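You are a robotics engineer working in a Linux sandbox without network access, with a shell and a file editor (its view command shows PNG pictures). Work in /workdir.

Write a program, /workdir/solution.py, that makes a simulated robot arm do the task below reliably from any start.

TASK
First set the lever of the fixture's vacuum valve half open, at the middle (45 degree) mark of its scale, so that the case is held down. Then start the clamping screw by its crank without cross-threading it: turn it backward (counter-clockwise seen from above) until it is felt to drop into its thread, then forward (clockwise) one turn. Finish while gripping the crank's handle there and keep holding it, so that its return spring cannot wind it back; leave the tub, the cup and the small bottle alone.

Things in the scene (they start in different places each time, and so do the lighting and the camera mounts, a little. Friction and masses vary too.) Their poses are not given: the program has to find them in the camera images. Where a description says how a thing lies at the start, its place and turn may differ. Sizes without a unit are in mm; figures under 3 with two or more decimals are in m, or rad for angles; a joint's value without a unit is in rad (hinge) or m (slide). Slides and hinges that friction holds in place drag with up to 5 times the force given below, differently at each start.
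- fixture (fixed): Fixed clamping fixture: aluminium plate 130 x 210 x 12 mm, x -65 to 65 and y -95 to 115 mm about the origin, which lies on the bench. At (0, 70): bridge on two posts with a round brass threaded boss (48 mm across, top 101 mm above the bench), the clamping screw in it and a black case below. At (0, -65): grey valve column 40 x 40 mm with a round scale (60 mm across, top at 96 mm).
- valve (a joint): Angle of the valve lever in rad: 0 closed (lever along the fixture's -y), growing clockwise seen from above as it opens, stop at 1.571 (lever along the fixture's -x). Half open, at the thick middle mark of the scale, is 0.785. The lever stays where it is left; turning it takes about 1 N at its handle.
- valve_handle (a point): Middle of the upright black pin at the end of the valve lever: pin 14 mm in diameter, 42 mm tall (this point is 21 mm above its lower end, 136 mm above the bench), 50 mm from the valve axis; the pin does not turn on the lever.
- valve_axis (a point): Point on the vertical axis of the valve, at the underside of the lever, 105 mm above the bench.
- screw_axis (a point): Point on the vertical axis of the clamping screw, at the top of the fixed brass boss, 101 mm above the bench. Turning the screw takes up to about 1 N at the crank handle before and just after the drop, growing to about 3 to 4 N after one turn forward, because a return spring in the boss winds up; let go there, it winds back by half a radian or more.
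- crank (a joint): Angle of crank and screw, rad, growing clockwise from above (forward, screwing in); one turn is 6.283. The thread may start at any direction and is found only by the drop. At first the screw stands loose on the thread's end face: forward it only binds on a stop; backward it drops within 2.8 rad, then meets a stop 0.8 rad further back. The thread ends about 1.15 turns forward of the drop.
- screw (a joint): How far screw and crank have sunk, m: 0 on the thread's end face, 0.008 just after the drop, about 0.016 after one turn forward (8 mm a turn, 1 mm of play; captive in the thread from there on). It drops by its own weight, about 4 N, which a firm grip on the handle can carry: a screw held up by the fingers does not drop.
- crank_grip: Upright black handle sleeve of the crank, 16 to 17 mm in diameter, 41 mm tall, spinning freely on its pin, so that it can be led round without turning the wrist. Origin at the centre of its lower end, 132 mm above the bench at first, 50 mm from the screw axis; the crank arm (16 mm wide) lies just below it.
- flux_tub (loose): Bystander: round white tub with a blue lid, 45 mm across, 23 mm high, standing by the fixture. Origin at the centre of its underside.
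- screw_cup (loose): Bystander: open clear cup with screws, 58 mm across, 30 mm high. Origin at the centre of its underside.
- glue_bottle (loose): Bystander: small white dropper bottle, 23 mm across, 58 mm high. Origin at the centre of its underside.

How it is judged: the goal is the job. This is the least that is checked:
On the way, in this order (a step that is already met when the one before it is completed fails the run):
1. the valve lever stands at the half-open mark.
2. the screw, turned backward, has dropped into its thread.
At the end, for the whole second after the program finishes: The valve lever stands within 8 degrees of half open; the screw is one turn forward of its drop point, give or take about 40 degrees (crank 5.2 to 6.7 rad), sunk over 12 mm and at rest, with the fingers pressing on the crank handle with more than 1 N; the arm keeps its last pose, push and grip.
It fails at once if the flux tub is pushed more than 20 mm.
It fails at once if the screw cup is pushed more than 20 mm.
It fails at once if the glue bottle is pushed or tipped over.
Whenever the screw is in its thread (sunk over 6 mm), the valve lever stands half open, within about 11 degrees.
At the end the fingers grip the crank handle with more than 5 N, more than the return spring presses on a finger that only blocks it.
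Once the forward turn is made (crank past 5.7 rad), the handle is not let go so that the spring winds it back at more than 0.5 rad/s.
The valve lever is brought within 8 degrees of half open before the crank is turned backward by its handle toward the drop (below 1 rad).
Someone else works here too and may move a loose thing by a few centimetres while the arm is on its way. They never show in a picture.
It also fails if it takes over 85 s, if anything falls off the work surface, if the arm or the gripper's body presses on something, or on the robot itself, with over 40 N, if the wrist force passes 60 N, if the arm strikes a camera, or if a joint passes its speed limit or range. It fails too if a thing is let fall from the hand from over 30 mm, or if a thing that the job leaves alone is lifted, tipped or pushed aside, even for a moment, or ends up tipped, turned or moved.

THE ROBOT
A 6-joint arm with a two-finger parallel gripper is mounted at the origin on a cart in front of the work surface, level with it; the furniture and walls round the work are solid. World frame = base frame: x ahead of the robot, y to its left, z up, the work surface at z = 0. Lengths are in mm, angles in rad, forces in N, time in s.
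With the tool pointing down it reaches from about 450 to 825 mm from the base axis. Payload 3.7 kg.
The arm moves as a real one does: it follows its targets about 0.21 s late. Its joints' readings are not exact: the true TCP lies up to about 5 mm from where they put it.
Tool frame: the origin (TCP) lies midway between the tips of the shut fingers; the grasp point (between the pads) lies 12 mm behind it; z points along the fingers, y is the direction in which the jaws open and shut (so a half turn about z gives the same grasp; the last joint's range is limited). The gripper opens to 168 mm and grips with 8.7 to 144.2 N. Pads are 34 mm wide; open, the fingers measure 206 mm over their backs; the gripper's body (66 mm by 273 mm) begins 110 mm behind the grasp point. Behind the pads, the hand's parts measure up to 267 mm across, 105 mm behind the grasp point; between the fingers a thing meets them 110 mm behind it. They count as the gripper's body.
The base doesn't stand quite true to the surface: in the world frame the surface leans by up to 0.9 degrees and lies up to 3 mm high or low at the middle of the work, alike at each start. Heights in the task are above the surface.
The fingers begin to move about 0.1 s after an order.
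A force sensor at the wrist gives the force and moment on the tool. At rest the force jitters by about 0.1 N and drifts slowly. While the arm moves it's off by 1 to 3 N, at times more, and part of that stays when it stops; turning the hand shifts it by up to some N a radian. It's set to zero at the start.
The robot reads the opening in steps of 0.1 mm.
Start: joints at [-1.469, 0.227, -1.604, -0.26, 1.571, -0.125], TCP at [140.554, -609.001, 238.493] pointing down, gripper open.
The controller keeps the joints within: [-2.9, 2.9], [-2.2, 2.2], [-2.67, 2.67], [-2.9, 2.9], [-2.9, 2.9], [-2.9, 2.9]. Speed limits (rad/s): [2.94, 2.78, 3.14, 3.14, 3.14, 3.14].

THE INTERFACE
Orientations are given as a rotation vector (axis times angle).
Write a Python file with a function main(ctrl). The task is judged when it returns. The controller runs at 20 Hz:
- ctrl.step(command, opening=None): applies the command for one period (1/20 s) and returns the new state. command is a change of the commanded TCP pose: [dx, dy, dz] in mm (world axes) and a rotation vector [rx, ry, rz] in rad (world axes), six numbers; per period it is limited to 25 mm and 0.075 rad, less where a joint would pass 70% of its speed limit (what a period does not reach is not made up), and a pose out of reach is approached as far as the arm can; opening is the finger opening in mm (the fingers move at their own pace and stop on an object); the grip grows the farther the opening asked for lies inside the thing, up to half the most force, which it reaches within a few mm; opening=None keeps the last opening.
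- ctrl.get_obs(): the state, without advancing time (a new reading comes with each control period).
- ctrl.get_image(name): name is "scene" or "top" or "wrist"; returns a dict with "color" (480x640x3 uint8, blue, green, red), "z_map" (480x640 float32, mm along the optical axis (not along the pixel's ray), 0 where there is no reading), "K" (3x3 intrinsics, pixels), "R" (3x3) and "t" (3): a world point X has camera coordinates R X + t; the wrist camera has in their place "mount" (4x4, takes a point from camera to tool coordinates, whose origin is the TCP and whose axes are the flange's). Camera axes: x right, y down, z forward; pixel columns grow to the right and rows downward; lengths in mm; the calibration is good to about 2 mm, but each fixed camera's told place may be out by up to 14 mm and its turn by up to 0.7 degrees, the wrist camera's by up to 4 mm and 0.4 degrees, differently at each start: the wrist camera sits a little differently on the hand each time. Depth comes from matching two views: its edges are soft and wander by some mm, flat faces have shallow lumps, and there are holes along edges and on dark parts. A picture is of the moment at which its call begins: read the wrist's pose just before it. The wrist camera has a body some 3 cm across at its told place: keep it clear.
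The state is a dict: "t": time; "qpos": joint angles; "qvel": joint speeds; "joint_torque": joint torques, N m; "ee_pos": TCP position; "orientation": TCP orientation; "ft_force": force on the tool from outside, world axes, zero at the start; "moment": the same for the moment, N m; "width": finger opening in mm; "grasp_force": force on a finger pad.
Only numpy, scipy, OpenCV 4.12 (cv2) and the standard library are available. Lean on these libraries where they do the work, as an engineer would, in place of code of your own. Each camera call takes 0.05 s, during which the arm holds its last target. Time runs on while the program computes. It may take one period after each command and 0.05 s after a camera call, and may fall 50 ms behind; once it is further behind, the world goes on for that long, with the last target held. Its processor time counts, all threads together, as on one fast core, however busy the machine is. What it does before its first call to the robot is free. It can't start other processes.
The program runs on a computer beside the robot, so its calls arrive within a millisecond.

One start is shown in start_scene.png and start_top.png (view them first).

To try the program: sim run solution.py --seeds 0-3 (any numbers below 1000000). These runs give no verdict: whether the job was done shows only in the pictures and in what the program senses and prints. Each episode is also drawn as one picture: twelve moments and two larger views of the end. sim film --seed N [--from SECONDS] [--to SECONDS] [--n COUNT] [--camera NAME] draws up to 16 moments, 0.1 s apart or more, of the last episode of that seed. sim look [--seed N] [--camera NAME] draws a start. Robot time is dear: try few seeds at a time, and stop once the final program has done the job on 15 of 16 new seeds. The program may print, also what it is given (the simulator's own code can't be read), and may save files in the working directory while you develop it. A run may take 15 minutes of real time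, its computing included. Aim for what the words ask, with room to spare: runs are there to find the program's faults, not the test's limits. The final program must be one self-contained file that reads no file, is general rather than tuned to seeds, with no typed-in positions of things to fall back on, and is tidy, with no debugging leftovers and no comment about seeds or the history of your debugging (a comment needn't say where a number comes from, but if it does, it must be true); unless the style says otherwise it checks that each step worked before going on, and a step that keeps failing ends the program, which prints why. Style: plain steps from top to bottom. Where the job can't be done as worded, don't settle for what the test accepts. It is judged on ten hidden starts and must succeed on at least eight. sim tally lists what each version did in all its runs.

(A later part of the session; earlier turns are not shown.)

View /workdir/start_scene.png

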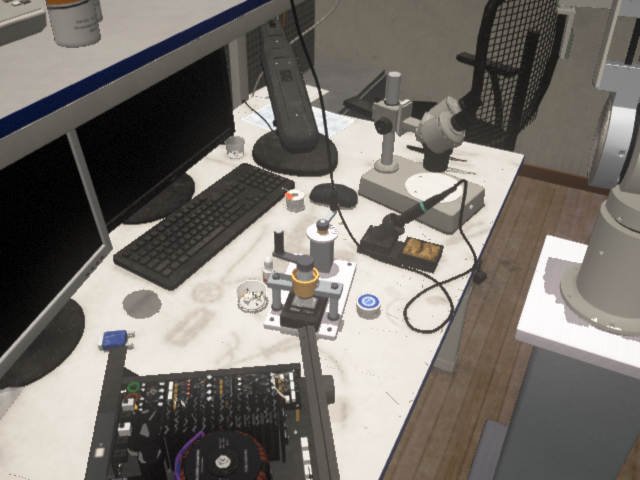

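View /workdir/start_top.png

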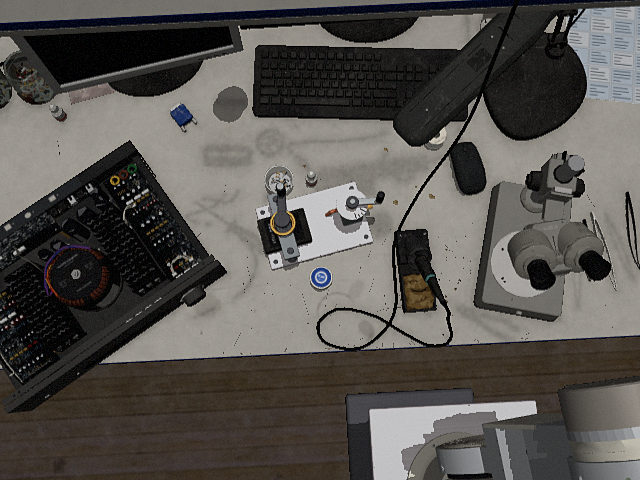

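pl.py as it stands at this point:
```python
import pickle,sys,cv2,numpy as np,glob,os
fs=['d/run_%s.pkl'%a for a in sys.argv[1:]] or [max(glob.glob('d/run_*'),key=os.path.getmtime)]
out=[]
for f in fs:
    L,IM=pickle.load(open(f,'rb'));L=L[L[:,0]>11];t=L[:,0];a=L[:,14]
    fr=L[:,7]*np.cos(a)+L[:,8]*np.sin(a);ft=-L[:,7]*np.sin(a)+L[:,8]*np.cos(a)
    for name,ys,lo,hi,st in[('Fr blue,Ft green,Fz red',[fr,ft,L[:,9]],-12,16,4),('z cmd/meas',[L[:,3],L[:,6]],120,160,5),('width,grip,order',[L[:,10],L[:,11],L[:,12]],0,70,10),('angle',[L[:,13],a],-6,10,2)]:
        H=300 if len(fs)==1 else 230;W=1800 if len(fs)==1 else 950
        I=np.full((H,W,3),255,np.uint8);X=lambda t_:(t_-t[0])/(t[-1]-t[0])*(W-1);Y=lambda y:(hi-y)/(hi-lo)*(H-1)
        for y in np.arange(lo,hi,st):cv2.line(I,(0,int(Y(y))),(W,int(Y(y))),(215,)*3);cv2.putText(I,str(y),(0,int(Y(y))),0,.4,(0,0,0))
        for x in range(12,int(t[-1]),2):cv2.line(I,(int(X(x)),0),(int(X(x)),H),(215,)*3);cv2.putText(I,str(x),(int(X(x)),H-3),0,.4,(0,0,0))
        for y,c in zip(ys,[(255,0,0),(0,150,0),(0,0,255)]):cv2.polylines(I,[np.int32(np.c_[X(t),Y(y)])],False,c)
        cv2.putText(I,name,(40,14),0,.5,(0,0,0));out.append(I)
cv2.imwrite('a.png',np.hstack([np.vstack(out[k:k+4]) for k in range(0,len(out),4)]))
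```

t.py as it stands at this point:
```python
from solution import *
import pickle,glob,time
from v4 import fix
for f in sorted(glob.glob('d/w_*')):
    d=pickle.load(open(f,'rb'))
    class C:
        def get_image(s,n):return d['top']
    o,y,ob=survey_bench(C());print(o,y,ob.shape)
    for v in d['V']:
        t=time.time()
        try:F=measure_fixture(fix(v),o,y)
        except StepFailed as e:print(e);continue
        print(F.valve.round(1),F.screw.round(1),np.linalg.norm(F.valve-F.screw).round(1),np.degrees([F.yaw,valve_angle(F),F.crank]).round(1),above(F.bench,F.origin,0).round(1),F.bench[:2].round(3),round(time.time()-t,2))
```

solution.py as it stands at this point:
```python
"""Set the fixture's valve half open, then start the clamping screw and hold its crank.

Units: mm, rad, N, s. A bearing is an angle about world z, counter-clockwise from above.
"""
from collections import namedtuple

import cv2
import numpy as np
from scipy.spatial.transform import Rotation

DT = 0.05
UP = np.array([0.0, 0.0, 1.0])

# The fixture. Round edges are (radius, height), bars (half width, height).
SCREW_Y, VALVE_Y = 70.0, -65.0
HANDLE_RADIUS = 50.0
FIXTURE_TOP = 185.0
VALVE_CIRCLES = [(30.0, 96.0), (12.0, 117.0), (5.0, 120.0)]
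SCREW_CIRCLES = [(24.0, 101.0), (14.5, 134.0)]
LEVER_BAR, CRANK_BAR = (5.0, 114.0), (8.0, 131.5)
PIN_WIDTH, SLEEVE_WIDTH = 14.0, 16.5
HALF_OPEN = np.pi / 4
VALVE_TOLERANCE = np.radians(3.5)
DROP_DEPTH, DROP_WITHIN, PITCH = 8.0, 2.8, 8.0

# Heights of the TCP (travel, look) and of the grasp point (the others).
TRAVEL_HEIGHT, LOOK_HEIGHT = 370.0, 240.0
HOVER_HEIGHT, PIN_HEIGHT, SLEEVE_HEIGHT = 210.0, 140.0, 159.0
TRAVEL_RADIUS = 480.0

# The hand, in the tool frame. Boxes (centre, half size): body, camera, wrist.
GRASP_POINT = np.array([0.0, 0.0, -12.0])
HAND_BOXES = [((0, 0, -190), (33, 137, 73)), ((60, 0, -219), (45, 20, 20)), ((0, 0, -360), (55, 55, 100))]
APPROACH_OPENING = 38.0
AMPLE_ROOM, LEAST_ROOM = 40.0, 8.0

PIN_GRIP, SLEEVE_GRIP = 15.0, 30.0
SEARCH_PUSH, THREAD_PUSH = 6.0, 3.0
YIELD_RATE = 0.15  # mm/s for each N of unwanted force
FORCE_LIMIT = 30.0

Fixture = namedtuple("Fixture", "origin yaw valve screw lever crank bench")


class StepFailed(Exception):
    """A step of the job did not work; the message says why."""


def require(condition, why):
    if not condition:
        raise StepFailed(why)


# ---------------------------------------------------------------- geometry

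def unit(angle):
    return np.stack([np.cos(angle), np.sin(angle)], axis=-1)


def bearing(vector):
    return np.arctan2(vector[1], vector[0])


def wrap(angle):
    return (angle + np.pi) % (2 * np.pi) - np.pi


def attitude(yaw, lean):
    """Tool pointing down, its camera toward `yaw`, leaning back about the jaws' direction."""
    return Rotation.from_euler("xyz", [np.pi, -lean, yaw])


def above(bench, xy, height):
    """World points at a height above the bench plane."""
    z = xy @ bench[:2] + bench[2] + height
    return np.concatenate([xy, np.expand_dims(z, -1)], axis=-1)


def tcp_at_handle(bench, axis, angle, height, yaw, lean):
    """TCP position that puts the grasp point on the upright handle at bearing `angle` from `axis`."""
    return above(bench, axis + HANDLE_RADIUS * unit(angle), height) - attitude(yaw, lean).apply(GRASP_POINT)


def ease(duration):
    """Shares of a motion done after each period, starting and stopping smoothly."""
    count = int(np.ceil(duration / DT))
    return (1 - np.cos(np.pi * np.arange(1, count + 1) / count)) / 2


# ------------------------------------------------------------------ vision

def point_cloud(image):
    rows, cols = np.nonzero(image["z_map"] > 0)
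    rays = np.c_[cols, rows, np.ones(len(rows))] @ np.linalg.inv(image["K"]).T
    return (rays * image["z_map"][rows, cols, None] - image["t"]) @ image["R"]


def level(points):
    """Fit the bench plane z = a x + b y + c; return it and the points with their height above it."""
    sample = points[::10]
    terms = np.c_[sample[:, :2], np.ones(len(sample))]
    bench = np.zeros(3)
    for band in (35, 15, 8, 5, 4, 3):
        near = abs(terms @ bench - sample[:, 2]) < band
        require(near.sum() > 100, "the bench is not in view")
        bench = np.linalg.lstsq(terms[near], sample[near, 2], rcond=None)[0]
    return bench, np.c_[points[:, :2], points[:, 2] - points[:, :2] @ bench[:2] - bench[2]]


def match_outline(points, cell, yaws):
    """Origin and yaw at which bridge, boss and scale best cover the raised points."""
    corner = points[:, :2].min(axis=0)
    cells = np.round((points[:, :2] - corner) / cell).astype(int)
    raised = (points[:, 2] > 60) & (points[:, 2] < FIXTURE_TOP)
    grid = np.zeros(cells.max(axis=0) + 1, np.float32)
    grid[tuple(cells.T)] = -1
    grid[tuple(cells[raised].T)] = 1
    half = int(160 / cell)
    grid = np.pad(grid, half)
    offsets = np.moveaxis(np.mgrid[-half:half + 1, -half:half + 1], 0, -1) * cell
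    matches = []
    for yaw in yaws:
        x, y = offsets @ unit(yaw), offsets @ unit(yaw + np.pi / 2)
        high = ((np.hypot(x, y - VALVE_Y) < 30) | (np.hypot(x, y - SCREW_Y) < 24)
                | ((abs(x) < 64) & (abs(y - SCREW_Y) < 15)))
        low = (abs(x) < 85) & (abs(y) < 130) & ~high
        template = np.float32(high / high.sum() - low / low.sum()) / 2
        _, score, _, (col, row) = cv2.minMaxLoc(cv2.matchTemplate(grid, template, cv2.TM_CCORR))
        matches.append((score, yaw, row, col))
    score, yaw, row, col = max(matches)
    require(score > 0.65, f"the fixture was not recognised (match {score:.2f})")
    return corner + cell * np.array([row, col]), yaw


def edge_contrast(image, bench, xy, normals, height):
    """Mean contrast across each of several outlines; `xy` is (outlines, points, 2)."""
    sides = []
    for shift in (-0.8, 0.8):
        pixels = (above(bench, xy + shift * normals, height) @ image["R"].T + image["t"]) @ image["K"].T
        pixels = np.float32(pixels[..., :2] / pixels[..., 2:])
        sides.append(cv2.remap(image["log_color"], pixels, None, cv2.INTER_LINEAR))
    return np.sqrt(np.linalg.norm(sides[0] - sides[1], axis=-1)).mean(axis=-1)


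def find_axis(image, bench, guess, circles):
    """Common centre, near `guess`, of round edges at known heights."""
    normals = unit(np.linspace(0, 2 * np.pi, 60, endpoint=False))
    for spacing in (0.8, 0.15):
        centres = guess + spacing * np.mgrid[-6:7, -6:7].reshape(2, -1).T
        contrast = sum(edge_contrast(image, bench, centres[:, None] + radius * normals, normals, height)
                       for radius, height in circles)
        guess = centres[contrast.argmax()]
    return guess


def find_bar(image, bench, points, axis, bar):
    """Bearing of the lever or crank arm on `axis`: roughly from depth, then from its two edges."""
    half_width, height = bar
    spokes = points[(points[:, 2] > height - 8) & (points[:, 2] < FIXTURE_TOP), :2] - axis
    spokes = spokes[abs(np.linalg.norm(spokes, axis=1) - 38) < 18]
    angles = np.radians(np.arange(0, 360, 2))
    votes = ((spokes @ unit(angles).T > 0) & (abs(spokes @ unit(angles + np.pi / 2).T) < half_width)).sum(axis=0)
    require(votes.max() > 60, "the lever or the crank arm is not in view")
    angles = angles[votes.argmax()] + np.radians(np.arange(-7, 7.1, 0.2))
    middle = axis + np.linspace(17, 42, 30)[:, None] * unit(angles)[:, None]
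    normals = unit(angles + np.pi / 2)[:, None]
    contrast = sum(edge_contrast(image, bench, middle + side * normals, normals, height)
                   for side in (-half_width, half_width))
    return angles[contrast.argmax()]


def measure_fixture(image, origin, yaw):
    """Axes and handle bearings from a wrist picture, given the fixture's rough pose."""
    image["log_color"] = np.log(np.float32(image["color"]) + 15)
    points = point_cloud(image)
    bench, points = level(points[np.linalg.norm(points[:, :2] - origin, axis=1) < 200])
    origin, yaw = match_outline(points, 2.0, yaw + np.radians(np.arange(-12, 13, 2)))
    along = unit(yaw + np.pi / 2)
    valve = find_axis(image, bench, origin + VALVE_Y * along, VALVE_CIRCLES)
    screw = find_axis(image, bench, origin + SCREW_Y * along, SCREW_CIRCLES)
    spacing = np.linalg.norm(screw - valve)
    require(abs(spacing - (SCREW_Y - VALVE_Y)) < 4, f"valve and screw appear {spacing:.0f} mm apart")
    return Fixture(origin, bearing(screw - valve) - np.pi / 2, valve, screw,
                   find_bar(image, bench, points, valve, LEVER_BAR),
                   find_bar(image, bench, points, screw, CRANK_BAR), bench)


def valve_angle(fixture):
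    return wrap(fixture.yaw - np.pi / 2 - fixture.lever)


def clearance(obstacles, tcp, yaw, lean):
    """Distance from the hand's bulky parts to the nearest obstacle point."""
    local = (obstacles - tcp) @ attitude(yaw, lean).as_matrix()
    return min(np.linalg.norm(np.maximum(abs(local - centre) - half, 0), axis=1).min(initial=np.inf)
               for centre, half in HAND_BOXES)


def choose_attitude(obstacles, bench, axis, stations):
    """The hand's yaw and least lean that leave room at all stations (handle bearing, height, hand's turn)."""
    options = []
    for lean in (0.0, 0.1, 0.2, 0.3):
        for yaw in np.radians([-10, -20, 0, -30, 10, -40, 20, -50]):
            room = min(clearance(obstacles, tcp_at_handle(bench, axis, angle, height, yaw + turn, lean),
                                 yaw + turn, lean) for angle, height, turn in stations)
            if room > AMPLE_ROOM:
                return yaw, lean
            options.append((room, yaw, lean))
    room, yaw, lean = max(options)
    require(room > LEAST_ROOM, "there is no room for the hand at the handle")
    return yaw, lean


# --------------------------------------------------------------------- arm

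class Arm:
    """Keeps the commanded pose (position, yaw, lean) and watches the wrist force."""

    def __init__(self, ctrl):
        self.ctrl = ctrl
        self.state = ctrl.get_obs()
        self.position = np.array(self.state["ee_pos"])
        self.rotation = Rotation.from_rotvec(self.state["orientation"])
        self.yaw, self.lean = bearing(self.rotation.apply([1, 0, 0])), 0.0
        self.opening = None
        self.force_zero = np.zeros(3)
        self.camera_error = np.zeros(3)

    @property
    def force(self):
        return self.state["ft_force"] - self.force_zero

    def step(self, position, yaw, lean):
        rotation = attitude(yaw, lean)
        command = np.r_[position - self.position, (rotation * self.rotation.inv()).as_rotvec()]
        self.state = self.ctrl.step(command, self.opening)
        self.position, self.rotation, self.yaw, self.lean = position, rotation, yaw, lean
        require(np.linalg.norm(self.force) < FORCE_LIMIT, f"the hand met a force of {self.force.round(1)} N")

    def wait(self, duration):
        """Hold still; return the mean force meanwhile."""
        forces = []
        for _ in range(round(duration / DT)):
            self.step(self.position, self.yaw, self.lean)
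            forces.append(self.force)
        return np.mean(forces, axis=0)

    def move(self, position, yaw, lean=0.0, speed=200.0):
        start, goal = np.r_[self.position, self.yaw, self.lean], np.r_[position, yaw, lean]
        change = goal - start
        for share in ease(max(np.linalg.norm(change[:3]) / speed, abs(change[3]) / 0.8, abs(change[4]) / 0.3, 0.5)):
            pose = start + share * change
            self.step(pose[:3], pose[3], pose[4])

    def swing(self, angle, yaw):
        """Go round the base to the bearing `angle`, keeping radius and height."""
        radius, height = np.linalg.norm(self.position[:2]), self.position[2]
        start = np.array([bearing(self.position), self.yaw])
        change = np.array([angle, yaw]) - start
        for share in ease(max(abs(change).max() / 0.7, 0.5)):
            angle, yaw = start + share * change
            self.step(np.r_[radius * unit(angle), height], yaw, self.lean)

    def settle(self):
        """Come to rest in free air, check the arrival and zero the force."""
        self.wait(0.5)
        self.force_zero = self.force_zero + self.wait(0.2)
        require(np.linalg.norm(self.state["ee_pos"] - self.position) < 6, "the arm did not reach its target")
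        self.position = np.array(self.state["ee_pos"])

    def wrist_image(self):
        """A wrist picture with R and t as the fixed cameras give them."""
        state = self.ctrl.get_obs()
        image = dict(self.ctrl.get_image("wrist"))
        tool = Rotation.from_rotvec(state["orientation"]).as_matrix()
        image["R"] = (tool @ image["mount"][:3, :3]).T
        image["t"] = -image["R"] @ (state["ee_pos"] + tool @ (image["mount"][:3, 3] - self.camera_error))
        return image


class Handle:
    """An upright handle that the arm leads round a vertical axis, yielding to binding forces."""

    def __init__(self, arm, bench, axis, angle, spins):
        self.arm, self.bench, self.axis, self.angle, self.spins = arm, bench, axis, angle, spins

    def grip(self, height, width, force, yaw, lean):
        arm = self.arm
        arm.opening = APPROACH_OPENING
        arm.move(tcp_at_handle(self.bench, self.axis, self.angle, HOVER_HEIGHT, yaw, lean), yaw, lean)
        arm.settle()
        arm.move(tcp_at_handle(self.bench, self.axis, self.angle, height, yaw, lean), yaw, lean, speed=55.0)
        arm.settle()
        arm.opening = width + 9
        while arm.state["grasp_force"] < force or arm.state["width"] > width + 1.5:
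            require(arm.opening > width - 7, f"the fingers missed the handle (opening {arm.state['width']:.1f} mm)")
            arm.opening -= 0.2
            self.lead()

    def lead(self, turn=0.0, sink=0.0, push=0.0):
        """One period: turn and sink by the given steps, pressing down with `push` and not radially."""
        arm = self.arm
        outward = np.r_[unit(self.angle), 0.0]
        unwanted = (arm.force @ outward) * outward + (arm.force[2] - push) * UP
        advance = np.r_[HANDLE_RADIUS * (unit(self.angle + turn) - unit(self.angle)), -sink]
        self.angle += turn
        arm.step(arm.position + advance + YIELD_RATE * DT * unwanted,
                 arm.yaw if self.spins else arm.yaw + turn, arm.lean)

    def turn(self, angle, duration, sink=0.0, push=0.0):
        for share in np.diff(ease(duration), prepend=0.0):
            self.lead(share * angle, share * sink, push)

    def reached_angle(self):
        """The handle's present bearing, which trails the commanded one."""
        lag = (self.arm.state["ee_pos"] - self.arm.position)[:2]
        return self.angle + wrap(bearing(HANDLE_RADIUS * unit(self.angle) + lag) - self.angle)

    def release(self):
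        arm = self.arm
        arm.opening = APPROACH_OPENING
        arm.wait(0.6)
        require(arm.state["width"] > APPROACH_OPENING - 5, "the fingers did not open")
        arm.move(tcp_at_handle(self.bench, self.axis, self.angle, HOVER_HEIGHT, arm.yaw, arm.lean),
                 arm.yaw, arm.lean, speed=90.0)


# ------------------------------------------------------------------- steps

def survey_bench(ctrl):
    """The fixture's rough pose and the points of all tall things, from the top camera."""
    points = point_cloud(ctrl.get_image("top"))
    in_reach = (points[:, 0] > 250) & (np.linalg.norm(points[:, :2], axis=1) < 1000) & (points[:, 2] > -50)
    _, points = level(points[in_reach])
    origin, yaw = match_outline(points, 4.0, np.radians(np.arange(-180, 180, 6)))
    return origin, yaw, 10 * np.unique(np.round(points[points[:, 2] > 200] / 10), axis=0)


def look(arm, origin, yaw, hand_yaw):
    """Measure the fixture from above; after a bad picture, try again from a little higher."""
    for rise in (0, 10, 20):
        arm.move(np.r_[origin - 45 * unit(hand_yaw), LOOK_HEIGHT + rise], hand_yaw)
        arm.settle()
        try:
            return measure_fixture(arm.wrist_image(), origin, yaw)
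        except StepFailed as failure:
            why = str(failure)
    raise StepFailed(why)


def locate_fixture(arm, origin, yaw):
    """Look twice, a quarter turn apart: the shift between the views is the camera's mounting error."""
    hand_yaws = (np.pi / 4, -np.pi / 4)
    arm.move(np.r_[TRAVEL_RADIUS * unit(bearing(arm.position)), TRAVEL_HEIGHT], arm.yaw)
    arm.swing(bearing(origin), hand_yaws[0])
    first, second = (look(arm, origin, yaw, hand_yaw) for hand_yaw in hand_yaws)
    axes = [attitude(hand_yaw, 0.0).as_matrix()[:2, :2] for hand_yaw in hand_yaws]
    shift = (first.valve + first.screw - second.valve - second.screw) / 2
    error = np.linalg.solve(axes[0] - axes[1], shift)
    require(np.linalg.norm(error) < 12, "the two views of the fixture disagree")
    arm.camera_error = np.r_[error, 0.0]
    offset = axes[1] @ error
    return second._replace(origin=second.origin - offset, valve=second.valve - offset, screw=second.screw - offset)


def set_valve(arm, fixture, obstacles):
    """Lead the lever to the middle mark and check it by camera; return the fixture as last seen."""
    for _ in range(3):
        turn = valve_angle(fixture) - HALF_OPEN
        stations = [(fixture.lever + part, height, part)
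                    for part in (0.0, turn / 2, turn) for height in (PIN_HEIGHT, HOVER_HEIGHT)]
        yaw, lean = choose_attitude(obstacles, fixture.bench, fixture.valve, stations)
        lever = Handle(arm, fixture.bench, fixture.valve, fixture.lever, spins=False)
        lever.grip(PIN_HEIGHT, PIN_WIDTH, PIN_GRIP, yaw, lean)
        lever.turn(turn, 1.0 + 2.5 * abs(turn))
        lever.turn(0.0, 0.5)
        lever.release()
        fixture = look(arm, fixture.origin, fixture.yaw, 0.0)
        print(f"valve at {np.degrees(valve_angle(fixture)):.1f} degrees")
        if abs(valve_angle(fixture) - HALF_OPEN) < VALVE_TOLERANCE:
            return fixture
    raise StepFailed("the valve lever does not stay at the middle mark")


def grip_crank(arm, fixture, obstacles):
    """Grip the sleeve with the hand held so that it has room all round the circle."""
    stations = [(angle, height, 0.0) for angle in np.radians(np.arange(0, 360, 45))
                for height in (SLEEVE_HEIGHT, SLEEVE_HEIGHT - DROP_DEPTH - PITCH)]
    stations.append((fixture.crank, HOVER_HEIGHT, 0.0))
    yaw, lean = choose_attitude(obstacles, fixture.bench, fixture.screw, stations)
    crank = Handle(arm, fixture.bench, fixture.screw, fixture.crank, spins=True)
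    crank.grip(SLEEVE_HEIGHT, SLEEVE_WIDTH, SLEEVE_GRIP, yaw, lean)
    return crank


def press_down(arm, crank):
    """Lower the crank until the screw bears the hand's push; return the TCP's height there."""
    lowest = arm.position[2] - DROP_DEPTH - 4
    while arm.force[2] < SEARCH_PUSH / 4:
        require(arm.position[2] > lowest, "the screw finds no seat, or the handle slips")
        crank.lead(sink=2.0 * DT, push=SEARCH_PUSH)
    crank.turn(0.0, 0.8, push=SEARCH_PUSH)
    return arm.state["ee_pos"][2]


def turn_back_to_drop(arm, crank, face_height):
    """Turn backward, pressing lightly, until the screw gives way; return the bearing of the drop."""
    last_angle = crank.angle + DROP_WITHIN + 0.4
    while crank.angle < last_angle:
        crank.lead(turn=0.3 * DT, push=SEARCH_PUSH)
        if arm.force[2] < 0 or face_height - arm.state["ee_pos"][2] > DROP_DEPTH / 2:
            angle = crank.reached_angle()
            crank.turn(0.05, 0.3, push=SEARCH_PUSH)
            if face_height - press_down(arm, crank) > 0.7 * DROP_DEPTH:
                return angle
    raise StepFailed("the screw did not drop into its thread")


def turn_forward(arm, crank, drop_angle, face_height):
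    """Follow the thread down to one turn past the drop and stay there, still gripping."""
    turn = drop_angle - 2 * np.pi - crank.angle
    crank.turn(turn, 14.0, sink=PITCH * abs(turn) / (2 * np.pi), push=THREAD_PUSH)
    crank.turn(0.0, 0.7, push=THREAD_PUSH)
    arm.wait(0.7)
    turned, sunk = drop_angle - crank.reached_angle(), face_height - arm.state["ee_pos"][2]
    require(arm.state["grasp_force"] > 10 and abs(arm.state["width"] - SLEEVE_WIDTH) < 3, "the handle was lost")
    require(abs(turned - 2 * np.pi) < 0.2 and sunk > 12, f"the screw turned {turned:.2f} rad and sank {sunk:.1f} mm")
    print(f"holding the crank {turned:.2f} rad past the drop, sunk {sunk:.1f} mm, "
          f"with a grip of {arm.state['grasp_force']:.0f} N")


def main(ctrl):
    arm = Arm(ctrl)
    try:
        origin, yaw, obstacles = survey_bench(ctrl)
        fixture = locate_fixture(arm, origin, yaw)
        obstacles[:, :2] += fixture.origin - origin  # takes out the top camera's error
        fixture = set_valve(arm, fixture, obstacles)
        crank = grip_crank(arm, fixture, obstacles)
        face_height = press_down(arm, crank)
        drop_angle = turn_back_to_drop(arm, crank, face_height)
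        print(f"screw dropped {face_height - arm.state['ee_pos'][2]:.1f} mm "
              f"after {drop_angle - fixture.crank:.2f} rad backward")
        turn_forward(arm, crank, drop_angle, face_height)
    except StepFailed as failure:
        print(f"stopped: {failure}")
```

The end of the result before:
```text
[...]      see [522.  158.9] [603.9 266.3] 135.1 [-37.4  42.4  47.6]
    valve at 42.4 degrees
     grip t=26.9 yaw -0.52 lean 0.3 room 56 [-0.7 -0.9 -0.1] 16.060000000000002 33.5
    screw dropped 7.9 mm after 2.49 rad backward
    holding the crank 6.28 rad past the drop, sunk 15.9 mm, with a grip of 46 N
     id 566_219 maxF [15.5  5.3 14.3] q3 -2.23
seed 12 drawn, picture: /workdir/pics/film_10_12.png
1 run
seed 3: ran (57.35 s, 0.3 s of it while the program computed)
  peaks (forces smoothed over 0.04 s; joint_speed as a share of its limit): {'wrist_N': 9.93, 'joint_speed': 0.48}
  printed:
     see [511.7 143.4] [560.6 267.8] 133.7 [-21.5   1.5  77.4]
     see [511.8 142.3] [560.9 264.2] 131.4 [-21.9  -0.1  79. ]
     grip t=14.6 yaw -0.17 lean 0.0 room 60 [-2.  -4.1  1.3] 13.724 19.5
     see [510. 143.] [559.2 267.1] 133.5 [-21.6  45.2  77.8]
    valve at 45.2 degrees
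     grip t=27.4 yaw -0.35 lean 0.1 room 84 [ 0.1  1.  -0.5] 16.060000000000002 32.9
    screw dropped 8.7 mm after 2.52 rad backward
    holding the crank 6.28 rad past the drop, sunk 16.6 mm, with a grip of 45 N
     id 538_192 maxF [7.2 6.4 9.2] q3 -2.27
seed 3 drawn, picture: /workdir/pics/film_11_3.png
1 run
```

```bash
cd /workdir; cat > ov.py <<'E'
from solution import *
import pickle,sys
rows=[]
for id in sys.argv[1:]:
    L,IM=pickle.load(open(f'd/run_{id}.pkl','rb'));row=[]
    for im in [i for i in IM if 'o' in i][:3]:
        F=measure_fixture(im,im['o'],im['y'])
        print(id,F.valve.round(1),F.screw.round(1),np.linalg.norm(F.valve-F.screw).round(1),np.degrees([F.yaw,valve_angle(F),F.crank]).round(1),above(F.bench,np.array([520,240.]),0)[2].round(1))
        def px(xy,h):
            p=(above(F.bench,xy,h)@im['R'].T+im['t'])@im['K'].T;return p[...,:2]/p[...,2:]
        for ax,cs,a,bar in((F.valve,VALVE_CIRCLES,F.lever,LEVER_BAR),(F.screw,SCREW_CIRCLES,F.crank,CRANK_BAR)):
            c=px(ax,110);k=3.6;I=cv2.warpAffine(im['color'],np.array([[k,0,160-k*c[0]],[0,k,160-k*c[1]]]),(320,320),flags=cv2.INTER_CUBIC)
            pts=[px(ax+r*unit(np.linspace(0,6.28,25)),h) for r,h in cs]+[px(ax+np.linspace(17,42,8)[:,None]*unit(a)+s*bar[0]*unit(a+1.571),bar[1]) for s in(-1,1)]
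            for p in np.vstack(pts):cv2.circle(I,tuple(np.int32(np.round((p-c)*k+160)).tolist()),1,(0,0,255),-1)
            row.append(I)
    rows.append(np.hstack(row))
cv2.imwrite('b.png',np.vstack(rows))
E
python3 ov.py 474_243 538_192 566_219 594_263 510_236; python3 pl.py 566_219 474_243
```

View /workdir/b.png

View /workdir/a.png

View /workdir/pics/film_9_9.png

```text
474_243 [488.3 190.9] [457.1 320.7] 133.5 [ 13.5  19.1 274.4] 7.4
474_243 [488.3 190.9] [457.5 320.9] 133.6 [ 13.3  17.5 273.4] 6.9
474_243 [488.  190.7] [458.6 318.9] 131.5 [ 13.   44.4 272.2] 7.1
538_192 [511.7 143.4] [560.6 267.8] 133.7 [-21.5   1.5  77.4] 6.3
538_192 [511.8 142.3] [560.9 264.2] 131.4 [-21.9  -0.1  79. ] 6.2
538_192 [510. 143.] [559.2 267.1] 133.5 [-21.6  45.2  77.8] 6.3
566_219 [521.9 159.9] [604.3 267.7] 135.7 [-37.4  13.4  48.2] 3.0
566_219 [522.7 158.3] [605.  265.9] 135.5 [-37.4  13.8  47.2] 2.8
566_219 [522.  158.9] [603.9 266.3] 135.1 [-37.4  42.4  47.6] 3.0
594_263 [608.8 197.5] [546.8 316.7] 134.4 [27.5  6.5 52.8] 5.0
594_263 [605.4 195.2] [543.6 314.5] 134.4 [27.4  6.2 52.6] 5.1
594_263 [605.8 197.8] [544.3 316.9] 134.0 [27.3 44.1 53.4] 5.0
510_236 [503.2 153.2] [517.4 288.3] 135.8 [ -6.   14.2 253.6] -1.3
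510_236 [506.7 155.5] [521.1 291.3] 136.6 [ -6.1  13.9 253.8] -1.4
510_236 [506.4 152.6] [520.8 288.4] 136.6 [ -6.   46.  254.2] -1.2
```

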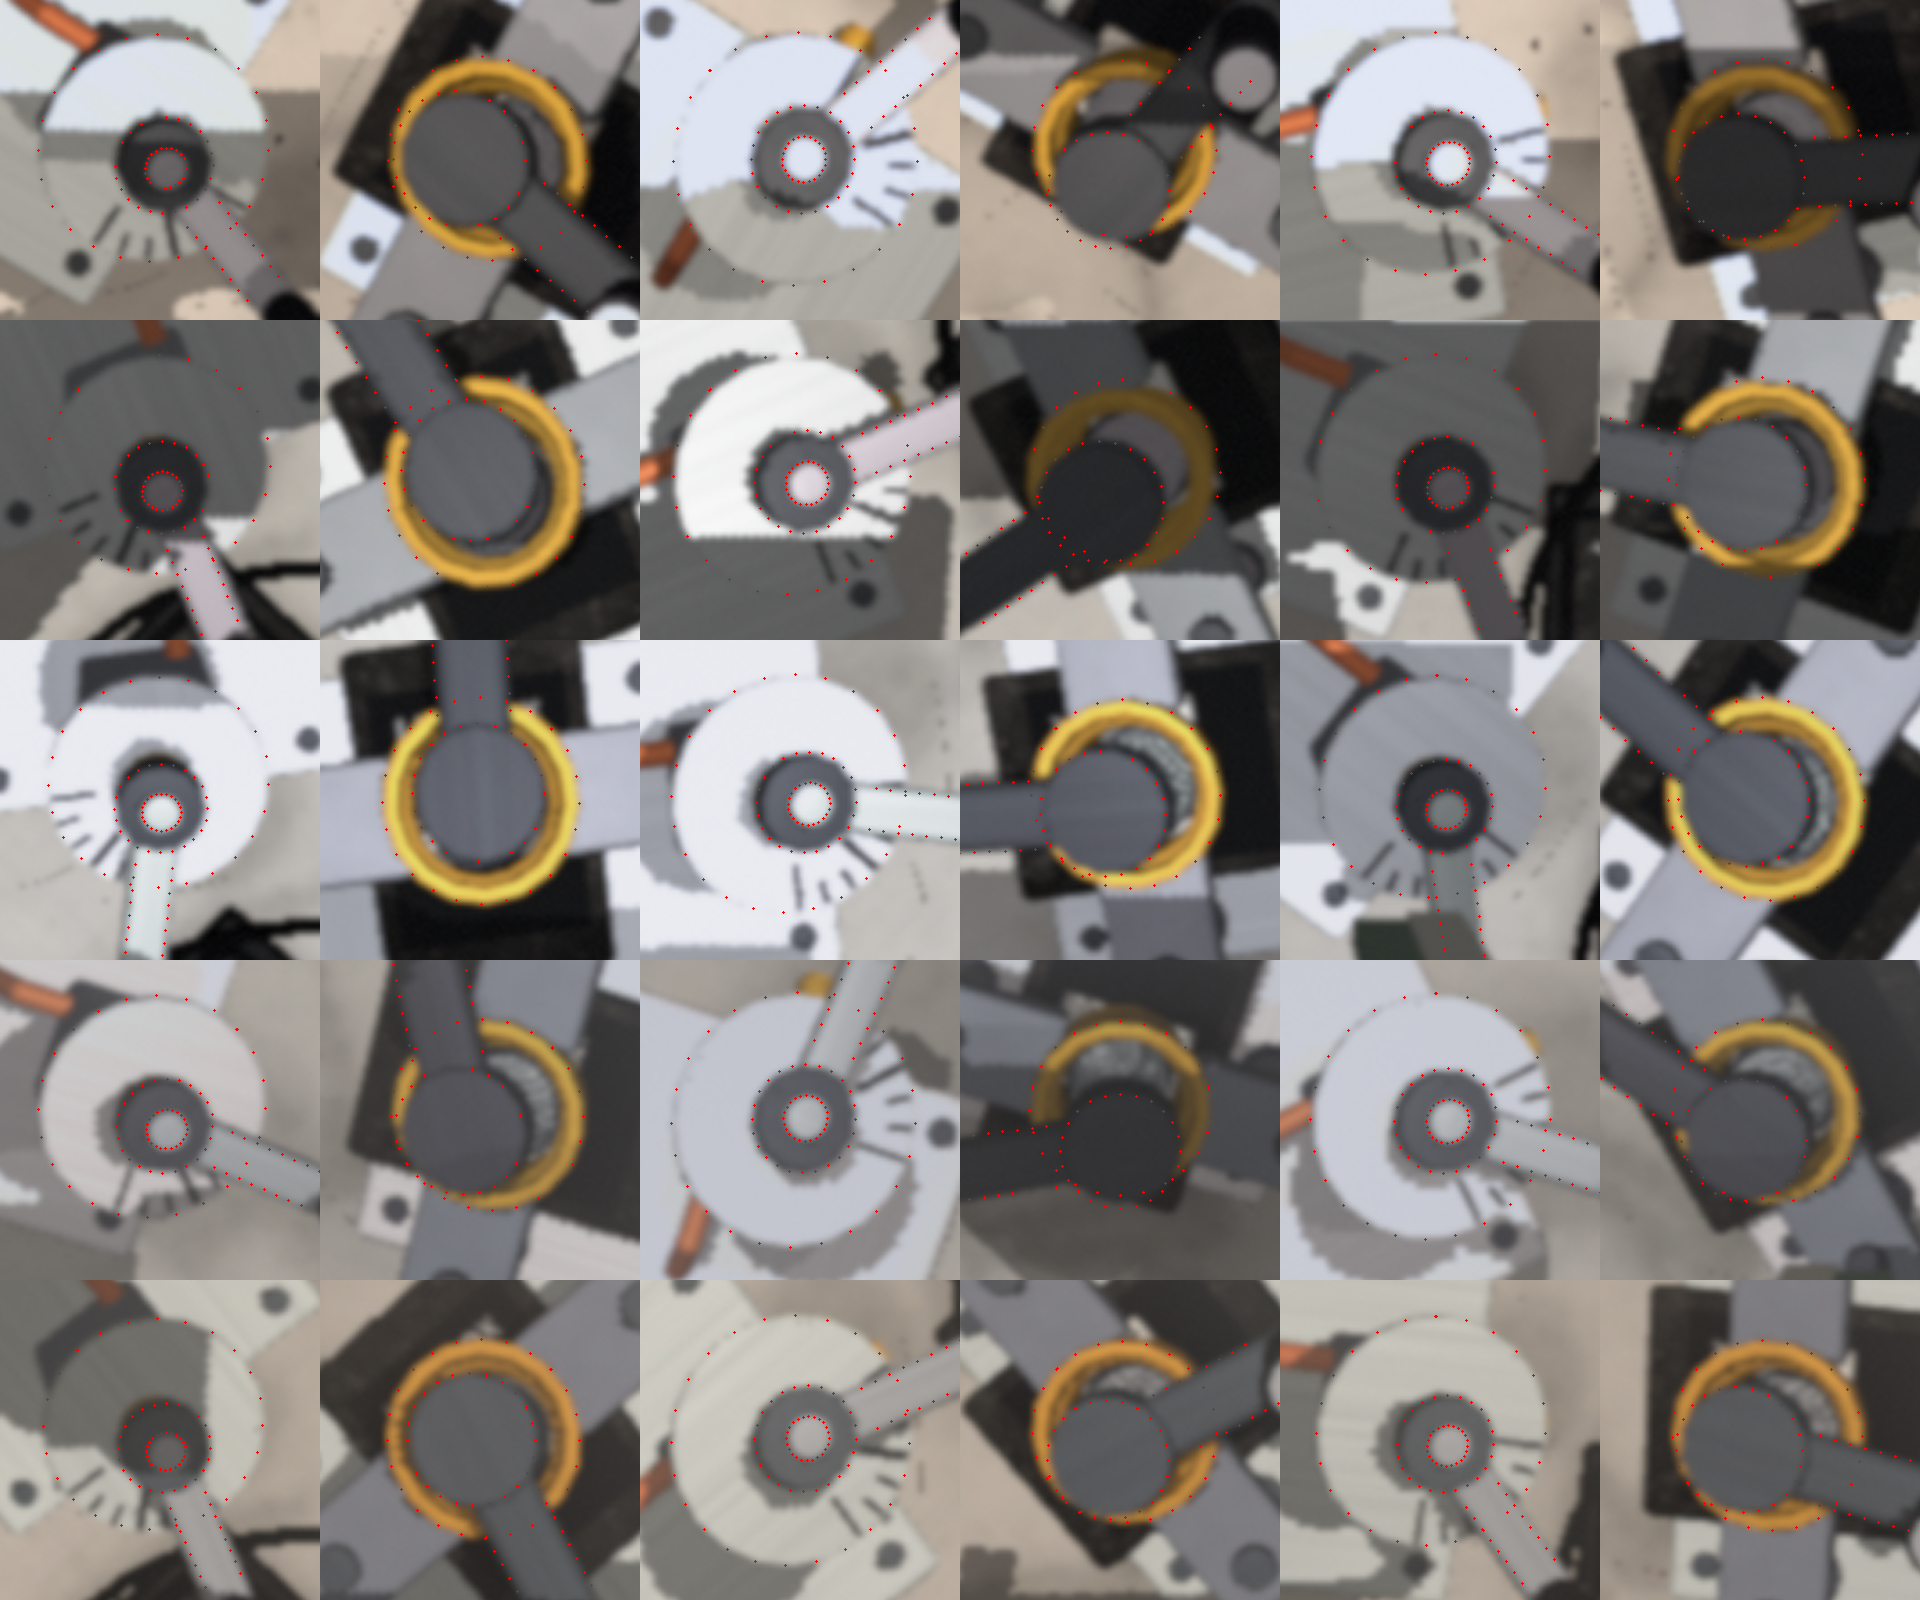

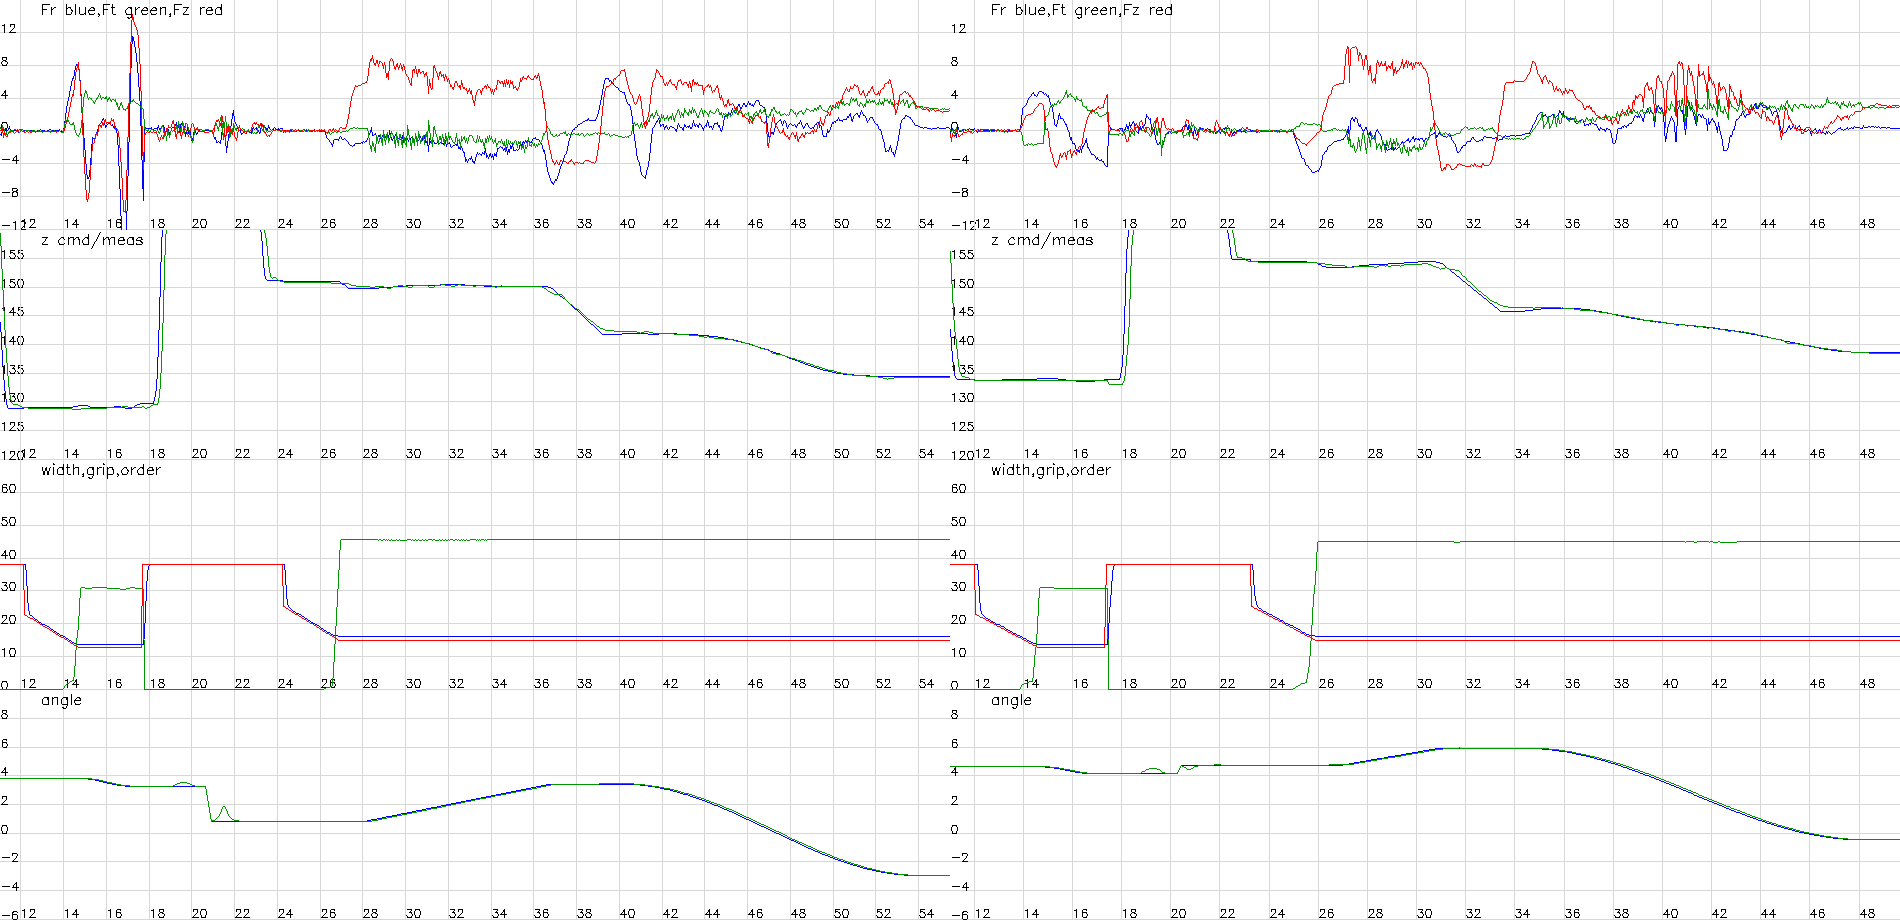

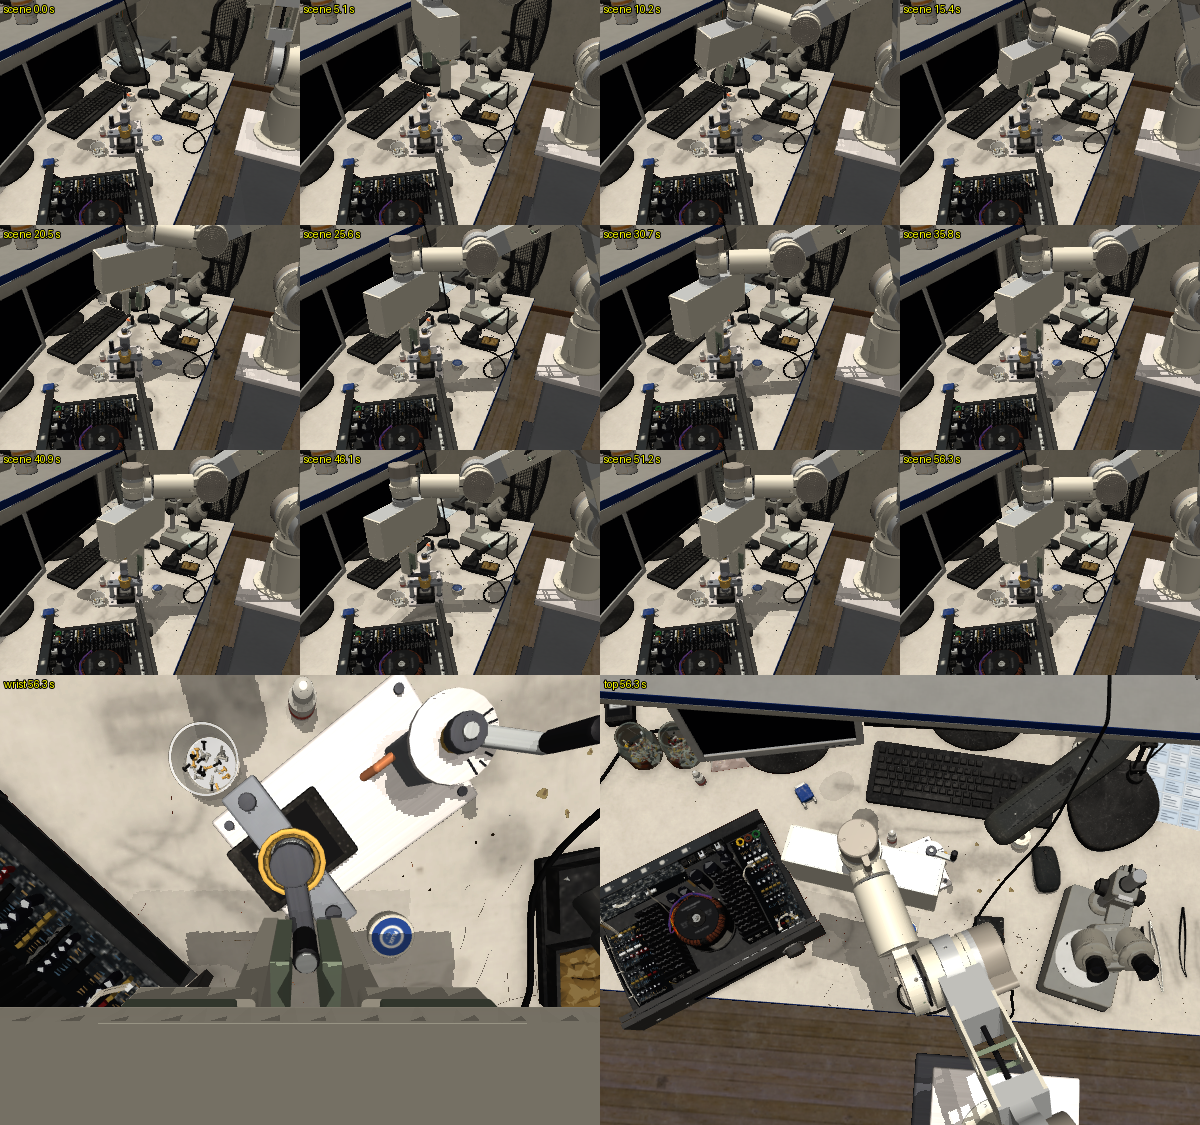

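```bash
cd /workdir; python3 - <<'E'
s=open('solution.py').read()
def rep(a,b):
    global s
    assert s.count(a)==1,a
    s=s.replace(a,b)
def between(a,b,new):
    global s
    i=s.index(a);j=s.index(b,i);s=s[:i]+new+s[j:]
rep("Round edges are (radius, height), bars (half width, height).","Cylinders are (radius, top, bottom), bars (half width, top).")
between("VALVE_CIRCLES =","LEVER_BAR,",'''VALVE_CYLINDERS = [(30.0, 96.0, 94.0), (12.0, 117.0, 105.0), (5.0, 120.0, 118.0)]
SCREW_CYLINDERS = [(24.0, 101.0, 84.0), (14.5, 134.0, 120.0)]
''')
rep("YIELD_RATE = 0.15","YIELD_RATE = 0.07")
rep("APPROACH_OPENING = 38.0\n","CAMERA_AHEAD = 86.0\nAPPROACH_OPENING = 38.0\n")
between('    """Shares of a motion','\n\n# ---','''    """Shares of a motion done after each period, with speed ramps of at most a second."""
    times = np.arange(DT / 2, duration, DT)
    speeds = np.minimum(np.minimum(times, times[::-1]), min(0.35 * duration, 1.0))
    return np.cumsum(speeds) / speeds.sum()
''')
between("def find_axis","\n\ndef find_bar",'''def camera_position(image):
    return -image["t"] @ image["R"]


def find_axis(image, bench, guess, cylinders):
    """Common axis, near `guess`, of upright cylinders, whose outline is the far top and near bottom rim."""
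    normals = unit(np.linspace(0, 2 * np.pi, 60, endpoint=False))
    near_side = normals @ (camera_position(image)[:2] - guess)
    for spacing in (0.8, 0.15):
        centres = guess + spacing * np.mgrid[-6:7, -6:7].reshape(2, -1).T
        contrast = sum(edge_contrast(image, bench, centres[:, None] + radius * normals, normals,
                                     np.where(near_side > radius, bottom, top))
                       for radius, top, bottom in cylinders)
        guess = centres[contrast.argmax()]
    return guess
''')
s=s.replace("_CIRCLES","_CYLINDERS")
rep('''    require(abs(spacing - (SCREW_Y - VALVE_Y)) < 4, f"valve and screw appear {spacing:.0f} mm apart")
''','''    require(abs(spacing - (SCREW_Y - VALVE_Y)) < 5, f"valve and screw appear {spacing:.0f} mm apart")
    # The known spacing of the axes takes out the depth's scale error.
    stretch, camera = (SCREW_Y - VALVE_Y) / spacing - 1, camera_position(image)
    bench[2] += stretch * (above(bench, origin, LEVER_BAR[1]) - camera)[2]
    valve, screw = (axis + stretch * (axis - camera[:2]) for axis in (valve, screw))
''')
rep('''def look(arm, origin, yaw, hand_yaw):
    """Measure the fixture from above; after''','''def look(arm, origin, yaw, spot, hand_yaw):
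    """Measure the fixture with the camera above `spot`; after''')
rep("origin - 45 * unit(hand_yaw)","spot - CAMERA_AHEAD * unit(hand_yaw)")
rep("look(arm, origin, yaw, hand_yaw) for","look(arm, origin, yaw, origin + 40 * unit(hand_yaw), hand_yaw) for")
rep('''def locate_fixture''','''def look_down_axis(arm, fixture, axis):
    """Measure the fixture again from straight above one of its axes."""
    return look(arm, fixture.origin, fixture.yaw, axis, np.clip(wrap(fixture.yaw), -np.pi / 4, np.pi / 4))


def locate_fixture''')
rep("look(arm, fixture.origin, fixture.yaw, 0.0)","look_down_axis(arm, fixture, fixture.valve)")
rep("        crank = grip_crank(arm","        fixture = look_down_axis(arm, fixture, fixture.screw)\n        crank = grip_crank(arm")
rep("(0.0, 0.1, 0.2, 0.3)","(0.0, 0.1, 0.2, 0.3, 0.4)")
open('solution.py','w').write(s)
E
python3 ov.py 474_243 538_192 566_219 594_263 510_236; python3 t.py
```

```text
474_243 [488.1 189.5] [457.2 320.9] 135.0 [ 13.2  18.8 273.8] 5.7
[510.03424823 237.02521255] -0.10471975511965978 (2327, 3)
[505.4 156.2] [519.3 290.5] 135.0 [ -5.9  13.7 255.6] [512.2 221.1   6.8] [-0.005  0.018] 0.2
[504.7 155.7] [519.6 289.9] 135.0 [ -6.3  14.7 251.8] [512.3 221.1   6.4] [-0.005  0.017] 0.21
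[505.4 156.2] [519.2 290.5] 135.0 [ -5.8  13.8 255.8] [512.7 221.1   6.8] [-0.005  0.017] 0.19
[505.3 156.2] [519.3 290.5] 135.0 [ -5.9  13.7 255.6] [512.1 221.2   6.4] [-0.005  0.017] 0.21
[504.5 155.5] [518.9 289.7] 135.0 [ -6.1  13.7 253.2] [511.5 219.1   3.9] [-0.005  0.018] 0.25
[505.6 155.2] [520.  289.4] 135.0 [ -6.1  14.3 253.4] [512.1 221.1   1.1] [-0.005  0.017] 0.22
[505.2 150.2] [519.4 284.4] 135.0 [ -6.   15.6 252.2] [514.1 215.3   4.1] [-0.004  0.013] 0.2
[486.12496821 243.76937754] -0.10471975511965978 (2472, 3)
[460.2 174. ] [482.1 307.2] 135.0 [-9.3  6.1 99.2] [470.4 239.9   2.1] [-0.004  0.012] 0.22
[460.2 174.1] [482.2 307.3] 135.0 [ -9.4   6.4 102.2] [472.3 237.8   6.2] [-0.004  0.013] 0.2
[460.3 174. ] [482.  307.3] 135.0 [-9.2  6.4 99.2] [470.3 239.9   2. ] [-0.005  0.013] 0.19
[460.3 173.9] [482.1 307.1] 135.0 [-9.3  6.3 99.2] [470.3 239.8   2.5] [-0.005  0.012] 0.21
[459.4 173.9] [481.2 307.1] 135.0 [-9.3  4.9 99.2] [469.  237.8   2.3] [-0.005  0.013] 0.22
[461.3 173.4] [483.  306.7] 135.0 [ -9.2   5.8 100.4] [472.2 237.8   1.3] [-0.004  0.012] 0.24
[466.5 173.1] [488.  306.4] 135.0 [ -9.1   7.5 101. ] [476.3 238.1   2.8] [-0.001  0.017] 0.21
Traceback (most recent call last):
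  File "/workdir/ov.py", line 11, in <module>
    for ax,cs,a,bar in((F.valve,VALVE_CIRCLES,F.lever,LEVER_BAR),(F.screw,SCREW_CIRCLES,F.crank,CRANK_BAR)):
                                ^^^^^^^^^^^^^
NameError: name 'VALVE_CIRCLES' is not defined
```

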